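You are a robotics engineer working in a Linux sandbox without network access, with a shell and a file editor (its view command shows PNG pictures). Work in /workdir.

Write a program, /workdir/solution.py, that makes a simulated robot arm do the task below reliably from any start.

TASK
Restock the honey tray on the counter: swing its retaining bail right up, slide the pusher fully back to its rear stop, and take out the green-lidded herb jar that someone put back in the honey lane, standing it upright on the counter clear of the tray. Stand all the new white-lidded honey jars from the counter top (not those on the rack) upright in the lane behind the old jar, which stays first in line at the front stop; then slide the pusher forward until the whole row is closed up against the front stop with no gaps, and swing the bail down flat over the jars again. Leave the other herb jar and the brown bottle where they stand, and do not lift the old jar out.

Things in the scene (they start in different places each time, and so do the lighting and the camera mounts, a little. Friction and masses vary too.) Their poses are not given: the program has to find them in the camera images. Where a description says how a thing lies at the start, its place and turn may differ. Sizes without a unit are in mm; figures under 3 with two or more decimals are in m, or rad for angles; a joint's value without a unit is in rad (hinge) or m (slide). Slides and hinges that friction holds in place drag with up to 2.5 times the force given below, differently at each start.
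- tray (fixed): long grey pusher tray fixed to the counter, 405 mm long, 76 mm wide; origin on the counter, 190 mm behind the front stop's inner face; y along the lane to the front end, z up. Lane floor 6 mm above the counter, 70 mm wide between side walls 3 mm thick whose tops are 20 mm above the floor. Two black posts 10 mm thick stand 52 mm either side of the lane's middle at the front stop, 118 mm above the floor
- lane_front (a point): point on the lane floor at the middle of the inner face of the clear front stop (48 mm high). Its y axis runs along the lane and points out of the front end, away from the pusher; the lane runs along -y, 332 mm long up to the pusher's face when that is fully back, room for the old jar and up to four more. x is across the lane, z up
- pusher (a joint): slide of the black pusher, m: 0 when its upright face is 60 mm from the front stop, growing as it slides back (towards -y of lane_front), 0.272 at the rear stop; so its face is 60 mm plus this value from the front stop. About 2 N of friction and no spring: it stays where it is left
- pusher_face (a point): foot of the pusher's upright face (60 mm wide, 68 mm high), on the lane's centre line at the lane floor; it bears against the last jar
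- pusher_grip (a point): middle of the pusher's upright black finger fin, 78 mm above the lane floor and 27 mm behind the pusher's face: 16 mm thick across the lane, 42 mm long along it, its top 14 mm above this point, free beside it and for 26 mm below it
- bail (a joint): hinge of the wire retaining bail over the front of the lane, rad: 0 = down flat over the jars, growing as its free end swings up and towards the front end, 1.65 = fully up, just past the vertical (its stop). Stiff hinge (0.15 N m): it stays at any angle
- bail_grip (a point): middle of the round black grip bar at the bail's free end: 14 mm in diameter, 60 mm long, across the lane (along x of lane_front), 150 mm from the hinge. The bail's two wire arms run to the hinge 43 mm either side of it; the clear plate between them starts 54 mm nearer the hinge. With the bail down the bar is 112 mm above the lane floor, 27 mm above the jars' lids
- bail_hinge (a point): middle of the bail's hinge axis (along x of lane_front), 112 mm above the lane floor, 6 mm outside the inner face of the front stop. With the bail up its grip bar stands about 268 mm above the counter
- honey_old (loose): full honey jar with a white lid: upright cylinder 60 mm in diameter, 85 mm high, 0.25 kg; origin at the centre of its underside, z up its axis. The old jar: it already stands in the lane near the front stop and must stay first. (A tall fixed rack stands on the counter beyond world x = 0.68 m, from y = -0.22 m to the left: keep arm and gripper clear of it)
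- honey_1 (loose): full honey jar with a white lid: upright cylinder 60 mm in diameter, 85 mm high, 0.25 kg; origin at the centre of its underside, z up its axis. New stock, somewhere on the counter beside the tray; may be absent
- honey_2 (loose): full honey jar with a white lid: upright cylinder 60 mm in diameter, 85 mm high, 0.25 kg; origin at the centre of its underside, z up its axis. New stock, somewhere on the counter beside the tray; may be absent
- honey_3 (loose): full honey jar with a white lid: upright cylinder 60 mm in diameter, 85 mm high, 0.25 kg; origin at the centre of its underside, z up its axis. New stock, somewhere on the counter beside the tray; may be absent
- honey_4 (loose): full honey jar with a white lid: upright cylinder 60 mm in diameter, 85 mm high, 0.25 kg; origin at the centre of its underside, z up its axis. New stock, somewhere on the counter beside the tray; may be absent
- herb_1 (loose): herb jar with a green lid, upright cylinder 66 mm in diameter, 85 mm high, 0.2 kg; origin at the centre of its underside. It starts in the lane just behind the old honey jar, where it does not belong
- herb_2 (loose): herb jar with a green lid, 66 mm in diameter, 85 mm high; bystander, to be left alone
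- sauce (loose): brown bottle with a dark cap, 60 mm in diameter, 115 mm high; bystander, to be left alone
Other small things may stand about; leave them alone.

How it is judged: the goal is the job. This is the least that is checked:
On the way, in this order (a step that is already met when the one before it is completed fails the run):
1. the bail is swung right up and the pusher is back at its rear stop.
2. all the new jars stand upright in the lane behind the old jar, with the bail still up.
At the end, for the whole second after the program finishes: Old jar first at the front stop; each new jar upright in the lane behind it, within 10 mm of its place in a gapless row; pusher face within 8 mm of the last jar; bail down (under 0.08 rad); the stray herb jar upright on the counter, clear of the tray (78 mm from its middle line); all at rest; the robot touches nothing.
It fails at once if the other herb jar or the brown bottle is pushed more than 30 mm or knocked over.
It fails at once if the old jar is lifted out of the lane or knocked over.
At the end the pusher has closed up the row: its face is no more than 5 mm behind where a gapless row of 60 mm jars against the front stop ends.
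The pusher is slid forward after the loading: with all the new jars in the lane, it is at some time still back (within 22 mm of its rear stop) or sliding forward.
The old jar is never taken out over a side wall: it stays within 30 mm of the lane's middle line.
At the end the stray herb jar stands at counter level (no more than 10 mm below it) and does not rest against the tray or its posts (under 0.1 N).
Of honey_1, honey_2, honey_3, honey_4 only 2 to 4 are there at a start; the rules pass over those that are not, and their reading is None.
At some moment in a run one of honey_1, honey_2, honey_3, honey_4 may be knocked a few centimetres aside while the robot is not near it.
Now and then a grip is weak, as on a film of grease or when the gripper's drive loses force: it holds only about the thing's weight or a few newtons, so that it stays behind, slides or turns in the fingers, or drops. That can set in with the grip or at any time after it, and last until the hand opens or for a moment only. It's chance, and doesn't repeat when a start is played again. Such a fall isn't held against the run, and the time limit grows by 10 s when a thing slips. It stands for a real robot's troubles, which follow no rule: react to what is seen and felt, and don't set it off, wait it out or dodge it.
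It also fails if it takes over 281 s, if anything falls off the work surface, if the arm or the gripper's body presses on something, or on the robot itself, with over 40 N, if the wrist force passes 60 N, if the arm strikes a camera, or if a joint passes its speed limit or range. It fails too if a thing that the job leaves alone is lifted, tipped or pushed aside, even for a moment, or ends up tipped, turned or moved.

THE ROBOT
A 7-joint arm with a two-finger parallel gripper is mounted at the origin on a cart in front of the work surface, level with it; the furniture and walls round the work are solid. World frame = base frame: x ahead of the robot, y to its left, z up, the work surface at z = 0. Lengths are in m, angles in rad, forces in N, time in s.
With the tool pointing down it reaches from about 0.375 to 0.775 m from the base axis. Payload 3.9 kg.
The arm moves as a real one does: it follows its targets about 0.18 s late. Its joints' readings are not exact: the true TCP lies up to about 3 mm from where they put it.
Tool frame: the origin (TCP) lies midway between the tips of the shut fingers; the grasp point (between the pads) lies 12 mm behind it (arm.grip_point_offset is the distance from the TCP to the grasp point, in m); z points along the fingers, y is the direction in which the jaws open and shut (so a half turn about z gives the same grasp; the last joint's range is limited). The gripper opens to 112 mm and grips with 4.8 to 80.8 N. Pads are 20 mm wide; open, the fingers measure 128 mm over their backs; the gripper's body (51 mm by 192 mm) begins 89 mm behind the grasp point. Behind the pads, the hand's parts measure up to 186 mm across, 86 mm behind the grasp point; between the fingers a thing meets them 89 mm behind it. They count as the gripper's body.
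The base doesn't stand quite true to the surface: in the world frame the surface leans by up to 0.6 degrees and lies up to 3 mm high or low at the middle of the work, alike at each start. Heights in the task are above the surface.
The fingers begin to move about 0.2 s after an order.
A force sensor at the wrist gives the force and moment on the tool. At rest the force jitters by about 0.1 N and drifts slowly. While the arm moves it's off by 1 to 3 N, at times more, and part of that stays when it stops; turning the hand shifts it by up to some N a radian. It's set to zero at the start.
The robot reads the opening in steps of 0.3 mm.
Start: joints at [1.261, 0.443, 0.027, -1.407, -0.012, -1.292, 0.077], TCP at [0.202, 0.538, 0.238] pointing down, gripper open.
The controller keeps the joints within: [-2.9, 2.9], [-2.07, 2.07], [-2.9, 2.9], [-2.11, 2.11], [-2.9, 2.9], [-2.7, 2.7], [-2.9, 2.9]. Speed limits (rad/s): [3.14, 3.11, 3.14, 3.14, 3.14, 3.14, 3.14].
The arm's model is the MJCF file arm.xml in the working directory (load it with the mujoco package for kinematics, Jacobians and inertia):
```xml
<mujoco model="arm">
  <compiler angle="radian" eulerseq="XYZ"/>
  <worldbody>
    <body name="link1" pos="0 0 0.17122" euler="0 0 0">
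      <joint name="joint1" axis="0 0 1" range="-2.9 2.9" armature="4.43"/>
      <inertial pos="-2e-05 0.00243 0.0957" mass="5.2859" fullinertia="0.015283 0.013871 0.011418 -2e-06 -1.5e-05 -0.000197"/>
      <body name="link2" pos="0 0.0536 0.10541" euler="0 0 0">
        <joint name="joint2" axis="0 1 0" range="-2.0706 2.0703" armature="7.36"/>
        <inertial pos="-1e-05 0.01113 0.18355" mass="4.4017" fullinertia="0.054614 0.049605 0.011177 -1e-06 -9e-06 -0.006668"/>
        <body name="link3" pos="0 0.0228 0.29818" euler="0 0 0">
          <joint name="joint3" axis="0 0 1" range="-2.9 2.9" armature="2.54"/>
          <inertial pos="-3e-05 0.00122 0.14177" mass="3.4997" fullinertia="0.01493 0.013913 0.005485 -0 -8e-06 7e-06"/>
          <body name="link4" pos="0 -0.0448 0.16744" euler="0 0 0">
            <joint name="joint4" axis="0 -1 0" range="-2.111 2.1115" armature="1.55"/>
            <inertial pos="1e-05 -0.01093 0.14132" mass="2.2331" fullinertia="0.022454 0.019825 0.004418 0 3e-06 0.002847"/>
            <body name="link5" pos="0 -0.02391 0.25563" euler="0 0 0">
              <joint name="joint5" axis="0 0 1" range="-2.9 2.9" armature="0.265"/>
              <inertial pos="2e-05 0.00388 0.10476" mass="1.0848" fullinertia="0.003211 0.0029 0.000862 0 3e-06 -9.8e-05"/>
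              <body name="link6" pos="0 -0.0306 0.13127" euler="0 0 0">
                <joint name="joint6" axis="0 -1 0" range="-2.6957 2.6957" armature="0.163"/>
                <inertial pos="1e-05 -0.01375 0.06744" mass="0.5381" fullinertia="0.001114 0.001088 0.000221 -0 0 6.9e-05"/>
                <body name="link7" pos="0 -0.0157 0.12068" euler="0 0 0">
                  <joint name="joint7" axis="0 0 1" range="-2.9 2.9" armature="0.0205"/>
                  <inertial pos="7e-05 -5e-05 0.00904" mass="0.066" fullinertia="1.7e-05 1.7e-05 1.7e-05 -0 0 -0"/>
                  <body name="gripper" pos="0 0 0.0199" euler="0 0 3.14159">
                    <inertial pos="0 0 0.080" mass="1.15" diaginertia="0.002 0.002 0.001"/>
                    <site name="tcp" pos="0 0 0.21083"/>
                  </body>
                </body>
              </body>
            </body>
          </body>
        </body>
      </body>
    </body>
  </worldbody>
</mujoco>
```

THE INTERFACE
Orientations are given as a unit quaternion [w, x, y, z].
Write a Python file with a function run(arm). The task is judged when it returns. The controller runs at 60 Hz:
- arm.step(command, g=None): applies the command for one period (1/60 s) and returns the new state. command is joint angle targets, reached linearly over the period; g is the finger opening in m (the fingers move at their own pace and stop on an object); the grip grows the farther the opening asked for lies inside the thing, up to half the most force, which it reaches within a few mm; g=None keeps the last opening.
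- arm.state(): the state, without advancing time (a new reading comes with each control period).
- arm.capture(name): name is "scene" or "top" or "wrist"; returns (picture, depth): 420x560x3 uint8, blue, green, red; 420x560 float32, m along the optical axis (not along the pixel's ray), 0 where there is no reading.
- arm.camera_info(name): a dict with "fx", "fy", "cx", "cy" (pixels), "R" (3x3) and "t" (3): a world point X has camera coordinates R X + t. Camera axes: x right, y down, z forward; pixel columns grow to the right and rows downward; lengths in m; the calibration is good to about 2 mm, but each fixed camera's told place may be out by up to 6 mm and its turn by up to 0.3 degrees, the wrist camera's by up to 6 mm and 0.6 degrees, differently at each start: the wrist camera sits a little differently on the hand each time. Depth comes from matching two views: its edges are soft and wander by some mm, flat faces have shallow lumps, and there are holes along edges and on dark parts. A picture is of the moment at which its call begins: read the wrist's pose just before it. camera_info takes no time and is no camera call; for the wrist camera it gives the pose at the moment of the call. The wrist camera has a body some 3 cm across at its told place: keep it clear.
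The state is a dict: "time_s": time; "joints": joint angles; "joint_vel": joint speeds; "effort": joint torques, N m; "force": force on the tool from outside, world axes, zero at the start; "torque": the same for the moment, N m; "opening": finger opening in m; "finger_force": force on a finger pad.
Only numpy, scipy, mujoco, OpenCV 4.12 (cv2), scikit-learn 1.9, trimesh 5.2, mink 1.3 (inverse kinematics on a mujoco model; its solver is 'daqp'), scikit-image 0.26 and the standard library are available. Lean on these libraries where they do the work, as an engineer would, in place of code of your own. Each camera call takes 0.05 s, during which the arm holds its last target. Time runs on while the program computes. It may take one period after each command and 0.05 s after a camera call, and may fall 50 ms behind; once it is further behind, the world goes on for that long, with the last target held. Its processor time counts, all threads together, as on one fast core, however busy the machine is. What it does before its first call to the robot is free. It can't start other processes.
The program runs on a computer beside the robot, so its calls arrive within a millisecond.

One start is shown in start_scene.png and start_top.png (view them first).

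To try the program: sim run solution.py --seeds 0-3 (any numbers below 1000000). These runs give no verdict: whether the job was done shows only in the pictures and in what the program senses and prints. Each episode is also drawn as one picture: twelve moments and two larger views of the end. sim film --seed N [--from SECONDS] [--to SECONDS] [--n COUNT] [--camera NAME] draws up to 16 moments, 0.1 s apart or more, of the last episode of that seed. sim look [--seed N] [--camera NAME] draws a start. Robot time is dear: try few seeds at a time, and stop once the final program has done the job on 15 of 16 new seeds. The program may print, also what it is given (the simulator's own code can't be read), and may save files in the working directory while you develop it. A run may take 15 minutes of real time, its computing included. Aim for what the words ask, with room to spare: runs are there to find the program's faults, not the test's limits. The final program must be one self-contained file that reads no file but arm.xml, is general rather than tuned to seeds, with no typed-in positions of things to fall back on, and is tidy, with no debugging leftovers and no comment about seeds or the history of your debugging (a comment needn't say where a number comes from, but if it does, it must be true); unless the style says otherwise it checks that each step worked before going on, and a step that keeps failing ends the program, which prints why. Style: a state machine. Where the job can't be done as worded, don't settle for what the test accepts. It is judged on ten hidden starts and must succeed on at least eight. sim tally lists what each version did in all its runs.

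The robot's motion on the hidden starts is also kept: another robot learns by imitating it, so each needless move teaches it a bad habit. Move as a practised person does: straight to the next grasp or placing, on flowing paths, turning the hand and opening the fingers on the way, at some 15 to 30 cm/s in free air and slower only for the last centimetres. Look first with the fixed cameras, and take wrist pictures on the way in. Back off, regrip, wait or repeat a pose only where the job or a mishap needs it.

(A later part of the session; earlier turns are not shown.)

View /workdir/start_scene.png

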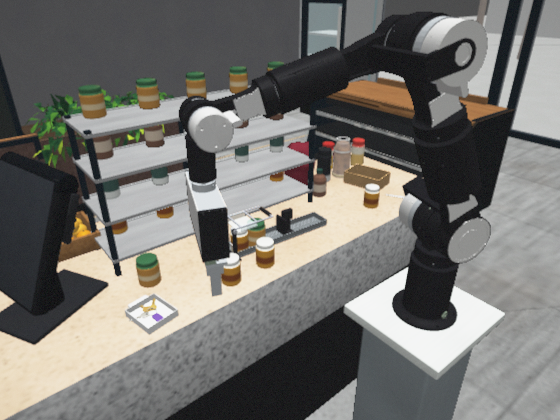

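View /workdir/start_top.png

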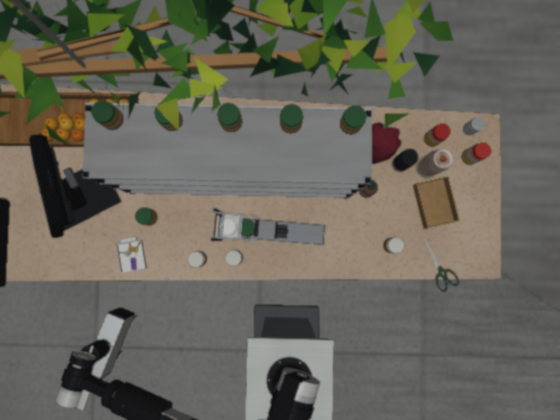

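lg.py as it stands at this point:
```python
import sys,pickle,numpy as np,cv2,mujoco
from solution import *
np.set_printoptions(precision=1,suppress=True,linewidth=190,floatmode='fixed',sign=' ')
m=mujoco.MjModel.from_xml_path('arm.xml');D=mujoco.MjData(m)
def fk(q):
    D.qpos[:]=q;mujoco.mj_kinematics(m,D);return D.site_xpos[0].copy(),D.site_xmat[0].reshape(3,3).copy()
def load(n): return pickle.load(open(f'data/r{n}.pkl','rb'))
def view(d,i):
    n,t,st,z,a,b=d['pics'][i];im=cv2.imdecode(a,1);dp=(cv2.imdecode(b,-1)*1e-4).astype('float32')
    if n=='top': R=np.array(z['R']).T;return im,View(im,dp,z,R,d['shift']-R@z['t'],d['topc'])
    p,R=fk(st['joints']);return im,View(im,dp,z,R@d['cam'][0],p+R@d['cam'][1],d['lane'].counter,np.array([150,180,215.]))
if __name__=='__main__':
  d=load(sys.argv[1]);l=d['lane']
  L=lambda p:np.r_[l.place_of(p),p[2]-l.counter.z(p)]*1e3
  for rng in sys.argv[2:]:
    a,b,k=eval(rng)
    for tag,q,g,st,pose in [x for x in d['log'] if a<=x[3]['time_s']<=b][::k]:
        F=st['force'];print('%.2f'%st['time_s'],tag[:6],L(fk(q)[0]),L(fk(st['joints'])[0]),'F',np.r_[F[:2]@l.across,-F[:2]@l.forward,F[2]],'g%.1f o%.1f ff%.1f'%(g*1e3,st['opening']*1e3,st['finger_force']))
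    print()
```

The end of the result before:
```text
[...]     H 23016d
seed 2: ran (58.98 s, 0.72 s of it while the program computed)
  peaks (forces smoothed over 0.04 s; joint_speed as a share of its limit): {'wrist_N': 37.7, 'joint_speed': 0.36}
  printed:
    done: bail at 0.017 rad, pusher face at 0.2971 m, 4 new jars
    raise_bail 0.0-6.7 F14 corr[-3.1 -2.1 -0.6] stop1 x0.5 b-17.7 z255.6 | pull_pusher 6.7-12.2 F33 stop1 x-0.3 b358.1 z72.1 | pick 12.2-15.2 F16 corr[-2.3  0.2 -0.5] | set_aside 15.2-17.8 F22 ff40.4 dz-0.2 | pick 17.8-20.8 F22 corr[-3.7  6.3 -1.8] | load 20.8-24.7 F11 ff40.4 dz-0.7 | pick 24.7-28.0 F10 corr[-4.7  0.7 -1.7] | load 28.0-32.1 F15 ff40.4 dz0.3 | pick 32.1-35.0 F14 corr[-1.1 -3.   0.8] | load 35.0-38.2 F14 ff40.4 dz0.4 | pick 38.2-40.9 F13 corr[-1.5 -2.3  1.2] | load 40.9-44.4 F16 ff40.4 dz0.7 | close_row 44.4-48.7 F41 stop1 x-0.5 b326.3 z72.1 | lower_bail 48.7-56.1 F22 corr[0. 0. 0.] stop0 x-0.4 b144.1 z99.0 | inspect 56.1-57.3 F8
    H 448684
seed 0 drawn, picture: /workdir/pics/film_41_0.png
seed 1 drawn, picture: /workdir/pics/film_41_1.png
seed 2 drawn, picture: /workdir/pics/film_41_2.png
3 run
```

```bash
cd /workdir; cat > ih.py <<'E'
from lg import *
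ims=[]
for n in sys.argv[1].split(','):
  d=load(n)
  for i,p in enumerate(d['pics']):
    if p[0]=='wrist' and p[1] in('load','set_aside','put_back') and p[2]['time_s']<float(sys.argv[2]):
        im,v=view(d,i);o=p[2]['opening'];h=Held(Jar(0,HERB if o>.063 else HONEY),0,0)
        r=see_in_hand(v,*fk(p[2]['joints']),h);print(n,'%.1f'%p[2]['time_s'],'%.1f'%(o*1e3),None if r is None else (r[0]*1e3,np.degrees(np.arctan2(r[1][0],-r[1][2])).round(1)),v.counter_colour)
        if n==sys.argv[1].split(',')[0]:
          dd=cv2.applyColorMap(np.clip((v.depth-.12)/.06*255,0,255).astype('uint8'),cv2.COLORMAP_JET)
          x=np.vstack([im[160:320,180:380],dd[160:320,180:380]]);cv2.putText(x,'%.1f'%p[2]['time_s'],(0,15),0,.5,(0,0,255));ims.append(x)
ims=(ims+[0*ims[0]]*16)[:16];cv2.imwrite('a.png',np.vstack([np.hstack(ims[:8]),np.hstack(ims[8:])]))
E
python3 ih.py 0,1,2 46; python3 lg.py 2 9.2,12.4,6 46.2,48.9,5 54.5,56.2,6
```

View /workdir/a.png

```text
0 16.1 65.4 (array([  8.3,   0.0, -46.8]), np.float64(0.6)) [ 136.0  160.0  184.0]
0 16.6 65.4 (array([  8.3,   0.0, -46.8]), np.float64(0.6)) [ 147.0  172.0  198.0]
0 21.6 59.9 (array([  5.2,   0.0, -31.3]), np.float64(-0.2)) [ 138.0  161.0  184.0]
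0 25.8 59.5 (array([  7.7,   0.0, -47.1]), np.float64(-0.0)) [ 139.0  163.0  187.0]
0 27.2 59.5 (array([  7.7,   0.0, -47.1]), np.float64(0.1)) [ 136.0  159.0  183.0]
0 31.7 59.5 (array([  7.1,   0.0, -47.1]), np.float64(0.1)) [ 138.0  161.0  185.0]
0 32.7 59.5 (array([  6.4,   0.0, -43.5]), np.float64(0.3)) [ 136.0  159.0  183.0]
0 33.1 59.5 (array([  6.3,   0.0, -43.5]), np.float64(0.3)) [ 132.0  155.0  178.0]
0 33.2 59.5 (array([  6.2,   0.0, -43.6]), np.float64(0.1)) [ 132.0  155.0  178.0]
0 38.6 59.5 (array([  3.7,   0.0, -46.4]), np.float64(18.9)) [ 122.0  143.0  165.0]
0 39.0 59.5 (array([  3.7,   0.0, -46.4]), np.float64(18.3)) [ 128.0  150.0  172.0]
0 41.2 59.5 (array([  3.7,   0.0, -46.5]), np.float64(18.4)) [ 131.0  153.0  176.0]
0 41.9 59.5 (array([  3.5,   0.0, -47.6]), np.float64(-2.1)) [ 126.0  147.0  169.0]
0 42.3 59.5 (array([  4.5,   0.0, -46.8]), np.float64(7.9)) [ 126.0  147.0  169.0]
0 42.8 59.5 (array([  4.1,   0.0, -47.2]), np.float64(2.4)) [ 126.0  147.0  169.0]
0 43.2 59.5 (array([  4.4,   0.0, -47.0]), np.float64(6.1)) [ 126.0  147.0  169.0]
0 43.7 59.5 (array([  4.1,   0.0, -47.3]), np.float64(2.6)) [ 126.0  147.0  169.0]
0 44.9 59.5 (array([  2.6,   0.0, -47.8]), np.float64(-4.0)) [ 140.0  163.0  187.0]
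0 45.7 59.5 (array([  2.4,   0.0, -48.2]), np.float64(-9.8)) [ 132.0  154.0  177.0]
0 45.8 59.5 (array([  2.4,   0.0, -48.0]), np.float64(-9.1)) [ 132.0  154.0  177.0]
0 45.8 59.5 (array([  2.5,   0.0, -48.0]), np.float64(-8.9)) [ 132.0  154.0  177.0]
1 15.6 65.4 (array([  8.6,   0.0, -46.8]), np.float64(0.8)) [ 158.0  192.0  225.0]
1 16.4 65.4 (array([  8.6,   0.0, -46.8]), np.float64(0.6)) [ 148.0  179.0  214.0]
1 21.2 59.5 (array([  6.9,   0.0, -46.8]), np.float64(0.9)) [ 136.0  165.0  197.0]
1 22.1 59.5 (array([  6.4,   0.0, -44.2]), np.float64(0.7)) [ 152.0  184.0  218.0]
1 27.4 59.5 (array([  8.0,   0.0, -47.0]), np.float64(0.5)) [ 136.0  165.0  196.0]
1 29.0 59.5 (array([  8.0,   0.0, -47.0]), np.float64(0.6)) [ 150.0  181.0  216.0]
1 34.1 59.9 (array([  5.1,   0.0, -32.3]), np.float64(-0.2)) [ 132.0  160.0  190.0]
1 38.2 59.5 (array([  7.6,   0.0, -47.0]), np.float64(0.3)) [ 132.0  161.0  191.0]
1 39.4 59.5 (array([  7.7,   0.0, -47.0]), np.float64(0.4)) [ 152.0  184.0  218.0]
1 45.6 59.5 (array([  6.6,   0.0, -46.9]), np.float64(0.5)) [ 127.0  154.0  183.0]
2 16.1 65.4 (array([  8.4,   0.0, -46.7]), np.float64(0.5)) [ 146.0  172.0  201.0]
2 16.6 65.4 (array([  8.4,   0.0, -46.7]), np.float64(0.5)) [ 158.0  185.0  216.0]
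2 21.7 59.5 (array([ 13.0,   0.0, -44.5]), np.float64(14.3)) [ 140.0  165.0  192.0]
2 23.4 59.5 (array([ 12.8,   0.0, -44.6]), np.float64(14.3)) [ 145.0  171.0  199.0]
2 28.9 59.5 (array([  7.0,   0.0, -46.4]), np.float64(-0.0)) [ 130.0  154.0  179.0]
2 30.9 59.5 (array([  7.0,   0.0, -46.4]), np.float64(0.0)) [ 148.0  174.0  203.0]
2 35.9 59.5 (array([  6.7,   0.0, -46.6]), np.float64(-0.1)) [ 140.0  165.0  192.0]
2 37.0 59.5 (array([  6.6,   0.0, -46.6]), np.float64(0.1)) [ 151.0  178.0  208.0]
2 41.8 59.5 (array([  8.9,   0.0, -46.6]), np.float64(-0.1)) [ 131.0  154.0  180.0]
2 43.2 59.5 (array([  8.8,   0.0, -46.6]), np.float64(0.0)) [ 151.0  177.0  207.0]
9.20 pull_p [ -0.0 228.4 102.3] [   2.6  223.5  144.6] F [ 0.7 -0.1 -1.6] g38.0 o37.8 ff0.0
9.30 pull_p [ -0.0 228.4  89.8] [   2.3  227.2  123.0] F [ 0.4  0.5 -0.5] g38.0 o37.8 ff0.0
9.40 pull_p [ -0.0 228.4  81.5] [   2.1  228.4  106.4] F [-0.2 -0.2  0.0] g38.0 o37.8 ff0.0
9.50 pull_p [ -0.0 228.4  75.9] [   2.1  228.5   94.3] F [-0.1  0.6 -0.7] g38.0 o37.8 ff0.0
9.60 pull_p [ -0.0 228.4  72.6] [   1.5  228.6   84.6] F [ 0.2  0.8 -0.6] g38.0 o37.8 ff0.0
9.70 pull_p [   0.0  228.4   72.0] [   0.8  228.8   77.8] F [ 0.3  0.4 -0.1] g38.0 o37.8 ff0.0
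9.80 pull_p [   0.0  228.4   72.0] [   0.4  228.8   74.3] F [-0.2  0.2 -0.2] g15.6 o37.8 ff0.0
9.90 pull_p [   0.0  228.4   72.0] [   0.3  228.9   73.0] F [-0.3  0.1 -0.1] g15.6 o37.8 ff0.0
10.00 pull_p [   0.0  228.4   72.0] [   0.3  228.9   72.6] F [-0.4  0.0  0.1] g15.6 o30.3 ff0.0
10.10 pull_p [   0.0  228.4   72.0] [   0.2  228.9   72.4] F [-0.3  0.0 -0.2] g15.6 o18.9 ff0.0
10.20 pull_p [   0.0  228.4   72.0] [ -0.5 229.0  72.1] F [-5.3 -0.7  4.2] g15.6 o16.2 ff2.4
10.30 pull_p [ -0.1 229.0  72.1] [ -0.5 229.0  72.1] F [-4.9 -1.0  5.9] g15.6 o15.8 ff15.4
10.40 pull_p [ -0.2 232.2  72.2] [ -0.5 229.0  72.1] F [-5.0 -1.1  6.0] g15.6 o15.8 ff15.4
10.50 pull_p [ -0.3 239.6  72.4] [ -0.5 229.2  72.0] F [-4.6 -3.2 10.1] g15.6 o15.8 ff15.1
10.60 pull_p [ -0.4 250.9  72.7] [ -0.5 232.9  71.9] F [-9.0 -3.7 25.5] g15.6 o15.8 ff15.3
10.70 pull_p [ -0.7 265.8  73.5] [ -0.5 241.2  71.5] F [-8.4 -5.1 29.4] g15.6 o15.8 ff15.1
10.80 pull_p [ -0.9 281.8  74.3] [ -0.5 253.4  71.2] F [-7.5 -3.5 28.1] g15.6 o15.8 ff15.1
10.90 pull_p [ -1.0 297.8  75.0] [ -0.5 268.2  71.4] F [-3.1 -3.4 18.0] g15.6 o15.8 ff14.9
11.00 pull_p [ -1.1 313.7  75.4] [ -0.5 283.9  71.5] F [-1.9 -3.4 12.0] g15.6 o15.8 ff15.0
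11.10 pull_p [ -1.1 328.1  75.7] [ -0.5 299.8  71.6] F [ 0.7 -3.3 13.0] g15.6 o15.8 ff14.7
11.20 pull_p [ -1.0 338.8  76.1] [ -0.5 315.0  71.6] F [ 7.7 -3.3 11.6] g15.6 o15.8 ff14.7
11.30 pull_p [ -0.8 346.0  76.2] [ -0.5 327.8  71.9] F [11.1 -2.6 -8.9] g15.6 o15.8 ff14.6
11.40 pull_p [ -0.5 350.9  75.9] [ -0.5 336.8  72.0] F [ 14.0  -2.1 -23.9] g15.6 o15.8 ff14.8
11.50 pull_p [ -0.1 354.1  75.2] [ -0.5 343.1  72.2] F [ 12.9  -2.5 -26.7] g15.6 o15.8 ff15.0
11.60 pull_p [   0.2  356.3   74.5] [ -0.4 347.8  72.1] F [  5.5  -2.6 -12.8] g15.6 o15.8 ff15.4
11.70 pull_p [   0.4  357.8   74.2] [ -0.3 351.0  72.0] F [ 3.9 -2.8 -7.4] g15.6 o15.8 ff15.2
11.80 pull_p [   0.5  358.9   74.1] [ -0.3 353.1  72.1] F [ 3.5 -2.8 -9.0] g15.6 o15.8 ff14.9
11.90 pull_p [   0.6  360.0   73.9] [ -0.3 355.0  72.1] F [  3.6  -2.6 -13.6] g15.6 o15.8 ff14.8
12.00 pull_p [   0.7  361.1   73.5] [ -0.3 356.7  72.1] F [  3.2  -2.5 -16.3] g15.6 o15.8 ff14.9
12.10 pull_p [   0.7  362.3   73.0] [ -0.3 358.0  72.1] F [  2.4  -7.5 -16.8] g15.6 o15.8 ff14.9
12.20 pull_p [ -0.3 358.1  72.1] [ -0.3 358.1  72.1] F [  1.1 -12.1 -12.2] g15.6 o15.8 ff14.9
12.35 pick [ -0.3 358.1  72.1] [ -0.3 358.2  72.1] F [  0.8 -12.3  -9.8] g38.0 o15.8 ff14.9

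46.20 close_ [   0.0  359.0   72.0] [ -0.0 358.8  73.4] F [-0.2 -0.2 -0.2] g15.4 o37.8 ff0.0
46.28 close_ [ -0.0 359.0  72.0] [   0.0  358.9   72.6] F [-0.4  0.1 -0.3] g15.4 o37.8 ff0.0
46.37 close_ [   0.0  359.0   72.0] [   0.1  358.9   72.4] F [-0.2  0.0 -0.1] g15.4 o35.4 ff0.0
46.45 close_ [   0.0  359.0   72.0] [   0.2  359.0   72.3] F [-0.4 -0.1  0.1] g15.4 o26.5 ff0.0
46.53 close_ [   0.0  359.0   72.0] [   0.1  359.0   72.3] F [-0.2  0.0 -0.0] g15.4 o17.9 ff0.0
46.62 close_ [   0.0  359.0   72.0] [ -0.2 359.0  72.1] F [-3.6 -0.3  5.9] g15.4 o15.8 ff16.4
46.70 close_ [ -0.0 358.5  72.1] [ -0.2 359.0  72.1] F [-3.4 -0.4  6.7] g15.4 o15.8 ff22.5
46.78 close_ [ -0.1 356.0  72.2] [ -0.2 359.0  72.1] F [-3.6 -0.4  6.7] g15.4 o15.8 ff22.5
46.87 close_ [ -0.2 350.8  72.4] [ -0.3 359.0  72.1] F [-3.2 -0.3  7.3] g15.4 o15.8 ff22.5
46.95 close_ [ -0.2 344.1  72.5] [ -0.3 358.3  72.1] F [-1.6  3.3 12.8] g15.4 o15.8 ff23.0
47.03 close_ [ -0.2 338.8  72.9] [ -0.3 354.6  72.0] F [-4.6  2.8 26.4] g15.4 o15.8 ff23.4
47.12 close_ [ -0.4 334.9  73.6] [ -0.2 349.3  71.8] F [-10.0   2.5  39.2] g15.4 o15.8 ff23.5
47.20 close_ [ -0.6 332.2  74.4] [ -0.3 344.4  71.9] F [-6.4  2.3 29.1] g15.4 o15.8 ff23.0
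47.28 close_ [ -0.7 330.2  75.1] [ -0.3 340.4  71.9] F [-2.4  3.0 20.2] g15.4 o15.8 ff22.9
47.37 close_ [ -0.7 328.8  75.5] [ -0.4 337.4  72.0] F [  0.4   3.5  12.8] g15.4 o15.8 ff22.8
47.45 close_ [ -0.7 327.7  75.7] [ -0.4 335.3  72.0] F [ 2.2  3.7  8.4] g15.4 o15.8 ff22.8
47.53 close_ [ -0.7 326.8  75.9] [ -0.4 333.8  72.0] F [ 2.8  4.8  5.2] g15.4 o15.8 ff22.8
47.62 close_ [ -0.6 325.9  76.0] [ -0.4 332.6  72.0] F [ 2.9  4.8  3.8] g15.4 o15.8 ff22.9
47.70 close_ [ -0.6 325.0  76.0] [ -0.4 331.6  72.0] F [ 2.8  4.4  3.5] g15.4 o15.8 ff22.9
47.78 close_ [ -0.5 324.1  76.1] [ -0.4 330.7  72.0] F [ 2.5  4.6  2.9] g15.4 o15.8 ff22.9
47.87 close_ [ -0.5 323.1  76.1] [ -0.4 329.8  72.0] F [ 2.4  5.0  2.7] g15.4 o15.8 ff23.0
47.95 close_ [ -0.4 322.2  76.2] [ -0.4 328.9  72.0] F [ 2.3  5.0  2.2] g15.4 o15.8 ff23.0
48.03 close_ [ -0.4 321.3  76.2] [ -0.4 328.0  72.0] F [ 2.4  5.2  2.2] g15.4 o15.8 ff23.0
48.12 close_ [ -0.4 320.4  76.2] [ -0.4 327.1  72.0] F [ 2.4  5.3  2.2] g15.4 o15.8 ff23.0
48.20 close_ [ -0.3 319.5  76.3] [ -0.4 326.6  72.0] F [ 2.8  9.4 -0.1] g15.4 o15.8 ff23.0
48.28 close_ [ -0.3 318.6  76.2] [ -0.5 326.6  72.0] F [ 4.2 11.7 -2.7] g15.4 o15.8 ff23.1
48.37 close_ [ -0.2 317.6  76.2] [ -0.4 326.5  72.1] F [ 4.6 13.7 -3.7] g15.4 o15.8 ff23.2
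48.45 close_ [ -0.1 316.7  76.1] [ -0.5 326.5  72.1] F [ 4.8 16.0 -5.1] g15.4 o15.8 ff23.4
48.53 close_ [ -0.0 315.9  76.0] [ -0.5 326.4  72.1] F [ 5.0 18.3 -6.5] g15.4 o15.8 ff23.5
48.62 close_ [   0.1  315.4   75.9] [ -0.5 326.4  72.1] F [ 5.2 20.3 -7.9] g15.4 o15.8 ff23.6
48.75 lower_ [ -0.5 326.4  72.1] [ -0.4 326.5  72.0] F [  2.1  10.0   3.2] g38.0 o15.8 ff22.7
48.83 lower_ [ -0.5 326.4  72.1] [ -0.4 326.9  71.9] F [-0.4 -3.1 13.1] g38.0 o15.8 ff22.7

54.50 lower_ [   0.9  144.8  115.0] [ -0.4 140.9 126.9] F [  2.5  11.0   3.5] g13.5 o13.8 ff11.3
54.60 lower_ [   0.9  145.2  111.5] [ -0.4 142.1 119.7] F [  2.9  11.4   3.2] g13.5 o13.8 ff11.3
54.70 lower_ [   1.0  145.5  109.2] [ -0.5 142.8 114.8] F [  3.1  11.3   3.1] g13.5 o13.8 ff11.3
54.80 lower_ [   1.1  145.7  107.6] [ -0.5 143.2 111.4] F [  2.3  10.4   2.9] g13.5 o13.8 ff11.2
54.90 lower_ [   1.1  146.0  106.5] [ -0.5 143.4 109.2] F [ 2.0  9.7  2.8] g13.5 o13.8 ff11.2
55.00 lower_ [   1.2  146.2  105.4] [ -0.5 143.5 107.6] F [ 1.9  8.8  2.8] g13.5 o13.8 ff11.1
55.10 lower_ [   1.2  146.3  104.3] [ -0.5 143.6 106.3] F [ 1.2  8.0  2.5] g13.5 o13.8 ff11.1
55.20 lower_ [   1.2  146.5  103.1] [ -0.5 143.7 105.2] F [ 1.0  7.4  2.7] g13.5 o13.8 ff11.1
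55.30 lower_ [   1.3  146.6  102.0] [ -0.5 143.8 104.1] F [ 0.4  6.5  2.7] g13.5 o13.8 ff11.1
55.40 lower_ [   1.3  146.7  100.9] [ -0.5 143.8 102.9] F [ 0.8  6.3  2.6] g13.5 o13.8 ff11.1
55.50 lower_ [   1.3  146.7  100.0] [ -0.5 143.9 101.8] F [ 0.7  5.9  2.3] g13.5 o13.8 ff11.1
55.60 lower_ [   1.3  146.8   99.5] [ -0.5 143.9 100.8] F [ 0.8  5.6  2.0] g13.5 o13.8 ff11.1
55.70 lower_ [   1.3  146.9   99.2] [ -0.5 143.9 100.0] F [ 0.2  5.2  2.3] g13.5 o13.8 ff11.1
55.80 lower_ [   1.3  147.0   99.2] [ -0.5 144.0  99.5] F [ 0.4  4.8  2.3] g13.5 o13.8 ff11.0
55.90 lower_ [   1.3  147.0   99.2] [ -0.4 144.0  99.3] F [-2.3 -0.7  2.4] g13.5 o13.8 ff10.8
56.00 lower_ [   1.3  147.0   99.2] [ -0.4 144.1  99.1] F [-4.4 -4.6  2.3] g13.5 o13.8 ff10.8
56.10 lower_ [ -0.4 144.1  99.0] [ -0.4 144.1  99.0] F [-4.8 -6.1  2.3] g13.5 o13.8 ff10.8
56.20 inspec [ -0.4 144.1  99.0] [ -0.4 144.1  98.8] F [-3.8 -6.6  2.4] g38.0 o13.8 ff10.8
```

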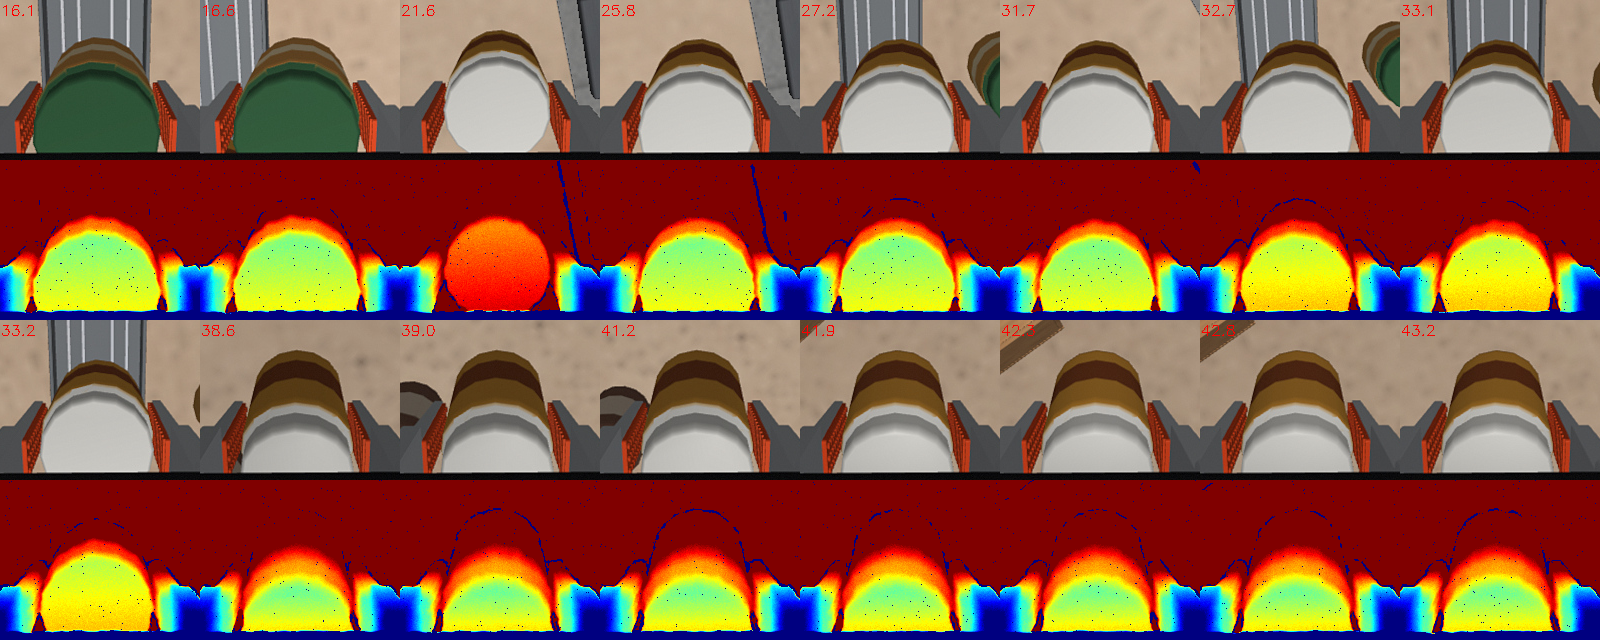

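```bash
cd /workdir; python3 - <<'E'
from lg import *
for n,a,b in((0,20.9,22.2),(0,31.6,32.8),(1,21.2,22.2),(1,33.4,34.6)):
    d=load(n);print(n,' '.join('%.2f:z%.0f/f%.1f/F%.1f'%(x[3]['time_s'],fk(x[3]['joints'])[0][2]*1e3,x[3]['finger_force'],x[3]['force'][2]) for x in [x for x in d['log'] if a<=x[3]['time_s']<=b][::2]))
d=load(1);ims=[]
for i,p in enumerate(d['pics']):
    im,v=view(d,i)
    if p[0]=='top' or p[1]=='pick':
        J=find_standing(v,WORK_LOW,WORK_HIGH,.004 if p[0]=='top' else .002);print('%.1f'%p[2]['time_s'],p[0],[tuple((j.xy*1e3).round().astype(int).tolist()) for j in J if j.xy[1]<-.15],'fallen',[(j.xy,j.axis) for j in find_fallen(v,J,d['clutter'])])
        if p[1]=='pick' and p[0]=='wrist':ims.append(im[:310])
cv2.imwrite('a.png',np.vstack([np.hstack(ims[:3]),np.hstack(ims[-3:])]))
E
```

View /workdir/a.png

```text
0 20.91:z40/f0.0/F0.1 20.94:z40/f0.0/F0.1 20.98:z40/f0.0/F0.0 21.01:z40/f0.0/F0.1 21.04:z40/f0.0/F0.2 21.07:z40/f0.0/F0.1 21.11:z40/f0.0/F0.4 21.14:z40/f0.0/F0.2 21.18:z40/f40.4/F1.0 21.21:z40/f40.4/F2.1 21.24:z40/f40.4/F2.1 21.27:z40/f40.4/F2.1 21.31:z40/f40.4/F1.9 21.34:z40/f40.4/F2.0 21.38:z40/f22.6/F1.3 21.41:z40/f13.6/F0.4 21.44:z40/f12.0/F-1.9 21.48:z41/f11.7/F-2.3 21.51:z44/f11.6/F-3.2 21.54:z48/f11.6/F-2.0 21.57:z53/f11.6/F-2.2 21.66:z69/f11.5/F-1.2 21.69:z75/f11.5/F0.3 21.73:z81/f11.5/F0.2 21.76:z86/f0.0/F1.4 21.79:z91/f0.0/F0.8 21.82:z95/f0.0/F0.2 21.86:z100/f0.0/F1.4 21.89:z103/f0.0/F0.9 21.93:z106/f0.0/F1.8 21.96:z108/f0.0/F0.8 21.99:z109/f0.0/F0.9 22.02:z110/f0.0/F0.4 22.06:z110/f0.0/F0.5 22.09:z110/f0.0/F0.3 22.12:z111/f0.0/F0.2 22.16:z111/f0.0/F-0.2 22.19:z111/f0.0/F-0.2
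0 31.61:z42/f40.4/F-4.3 31.64:z46/f40.4/F-3.6 31.68:z52/f40.4/F-3.6 31.76:z69/f40.4/F-1.1 31.79:z75/f40.4/F-2.3 31.82:z81/f40.4/F-2.8 31.86:z87/f40.4/F-3.1 31.89:z93/f33.6/F-3.4 31.93:z100/f24.4/F-3.0 31.96:z107/f22.6/F-2.3 31.99:z114/f40.4/F-2.1 32.02:z121/f40.4/F-1.4 32.06:z127/f40.4/F-1.2 32.09:z132/f40.4/F-2.1 32.12:z137/f40.4/F-1.1 32.16:z141/f40.4/F-0.8 32.19:z144/f40.4/F-1.5 32.23:z147/f40.4/F-2.1 32.26:z149/f40.4/F-3.0 32.29:z151/f40.4/F-3.7 32.33:z152/f40.4/F-3.9 32.36:z154/f40.4/F-3.6 32.39:z155/f40.4/F-2.4 32.42:z157/f40.4/F-1.3 32.46:z158/f40.4/F-0.4 32.49:z159/f40.4/F-0.6 32.52:z159/f40.4/F-1.1 32.56:z158/f40.4/F-1.2 32.59:z156/f40.4/F-0.9 32.62:z154/f40.4/F-0.7 32.66:z150/f40.4/F-1.8 32.69:z146/f40.4/F-0.4 32.77:z132/f40.4/F-1.7
1 21.21:z46/f40.4/F-4.8 21.29:z63/f40.4/F-2.5 21.32:z70/f40.4/F-1.9 21.36:z77/f40.4/F-2.4 21.39:z83/f40.4/F-3.1 21.43:z89/f40.4/F-3.2 21.46:z96/f40.4/F-1.6 21.49:z103/f40.4/F-2.6 21.52:z109/f40.4/F-1.9 21.56:z115/f40.4/F-1.7 21.59:z120/f40.4/F-1.6 21.62:z124/f40.4/F-2.2 21.66:z128/f40.4/F-0.8 21.69:z131/f19.9/F-0.3 21.73:z134/f40.1/F-1.3 21.76:z137/f40.4/F-1.4 21.79:z139/f40.4/F-1.6 21.82:z141/f40.4/F-0.6 21.86:z143/f40.4/F-1.0 21.89:z145/f40.4/F-1.6 21.93:z146/f40.4/F-2.3 21.96:z147/f40.4/F-2.0 21.99:z147/f40.4/F-1.0 22.02:z147/f40.4/F-1.6 22.06:z146/f40.4/F-1.2 22.09:z144/f40.4/F-0.9 22.12:z141/f40.4/F-2.0
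1 33.40:z39/f0.0/F0.1 33.43:z39/f0.0/F0.4 33.47:z39/f0.0/F0.3 33.50:z39/f0.0/F0.3 33.53:z39/f0.0/F0.2 33.57:z39/f0.0/F0.3 33.60:z39/f0.0/F0.2 33.63:z39/f16.1/F1.6 33.67:z39/f40.4/F2.2 33.70:z39/f40.4/F2.1 33.73:z39/f40.4/F2.0 33.77:z39/f40.4/F2.1 33.80:z39/f40.4/F2.1 33.83:z39/f17.0/F1.1 33.87:z39/f8.1/F0.8 33.90:z39/f6.8/F0.2 33.93:z39/f6.5/F-1.2 33.97:z41/f6.4/F-2.5 34.00:z43/f6.4/F-2.1 34.03:z48/f6.4/F-2.4 34.07:z54/f6.4/F-1.5 34.15:z71/f6.4/F0.1 34.18:z78/f6.4/F-0.5 34.22:z84/f5.7/F-0.8 34.25:z89/f0.0/F1.1 34.28:z95/f0.0/F0.5 34.32:z100/f0.0/F0.8 34.35:z105/f0.0/F0.7 34.38:z109/f0.0/F0.7 34.42:z112/f0.0/F0.2 34.45:z114/f0.0/F0.9 34.48:z115/f0.0/F0.8 34.52:z116/f0.0/F0.8 34.55:z116/f0.0/F0.5 34.58:z117/f0.0/F0.6
0.1 top [(524, -279), (641, -301)] fallen []
11.7 top [(524, -277), (640, -300)] fallen []
14.0 wrist [] fallen []
14.8 top [(525, -278), (640, -301)] fallen []
17.6 top [(525, -278), (641, -300)] fallen []
19.6 wrist [] fallen []
20.3 top [(524, -278), (642, -299)] fallen []
23.1 top [(524, -278), (639, -301)] fallen []
25.5 wrist [] fallen []
26.5 top [(524, -278), (640, -301)] fallen []
30.2 top [(524, -278), (640, -301)] fallen []
32.0 wrist [(524, -278), (636, -291)] fallen []
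33.2 top [(645, -299)] fallen []
36.0 top [(651, -296)] fallen []
36.0 wrist [(522, -280), (640, -302)] fallen []
37.3 top [(644, -300)] fallen []
40.5 top [(640, -301)] fallen []
42.5 wrist [(605, -250)] fallen []
43.5 wrist [(605, -250)] fallen []
44.6 top [] fallen []
48.3 top [] fallen []
52.5 top [] fallen []
```

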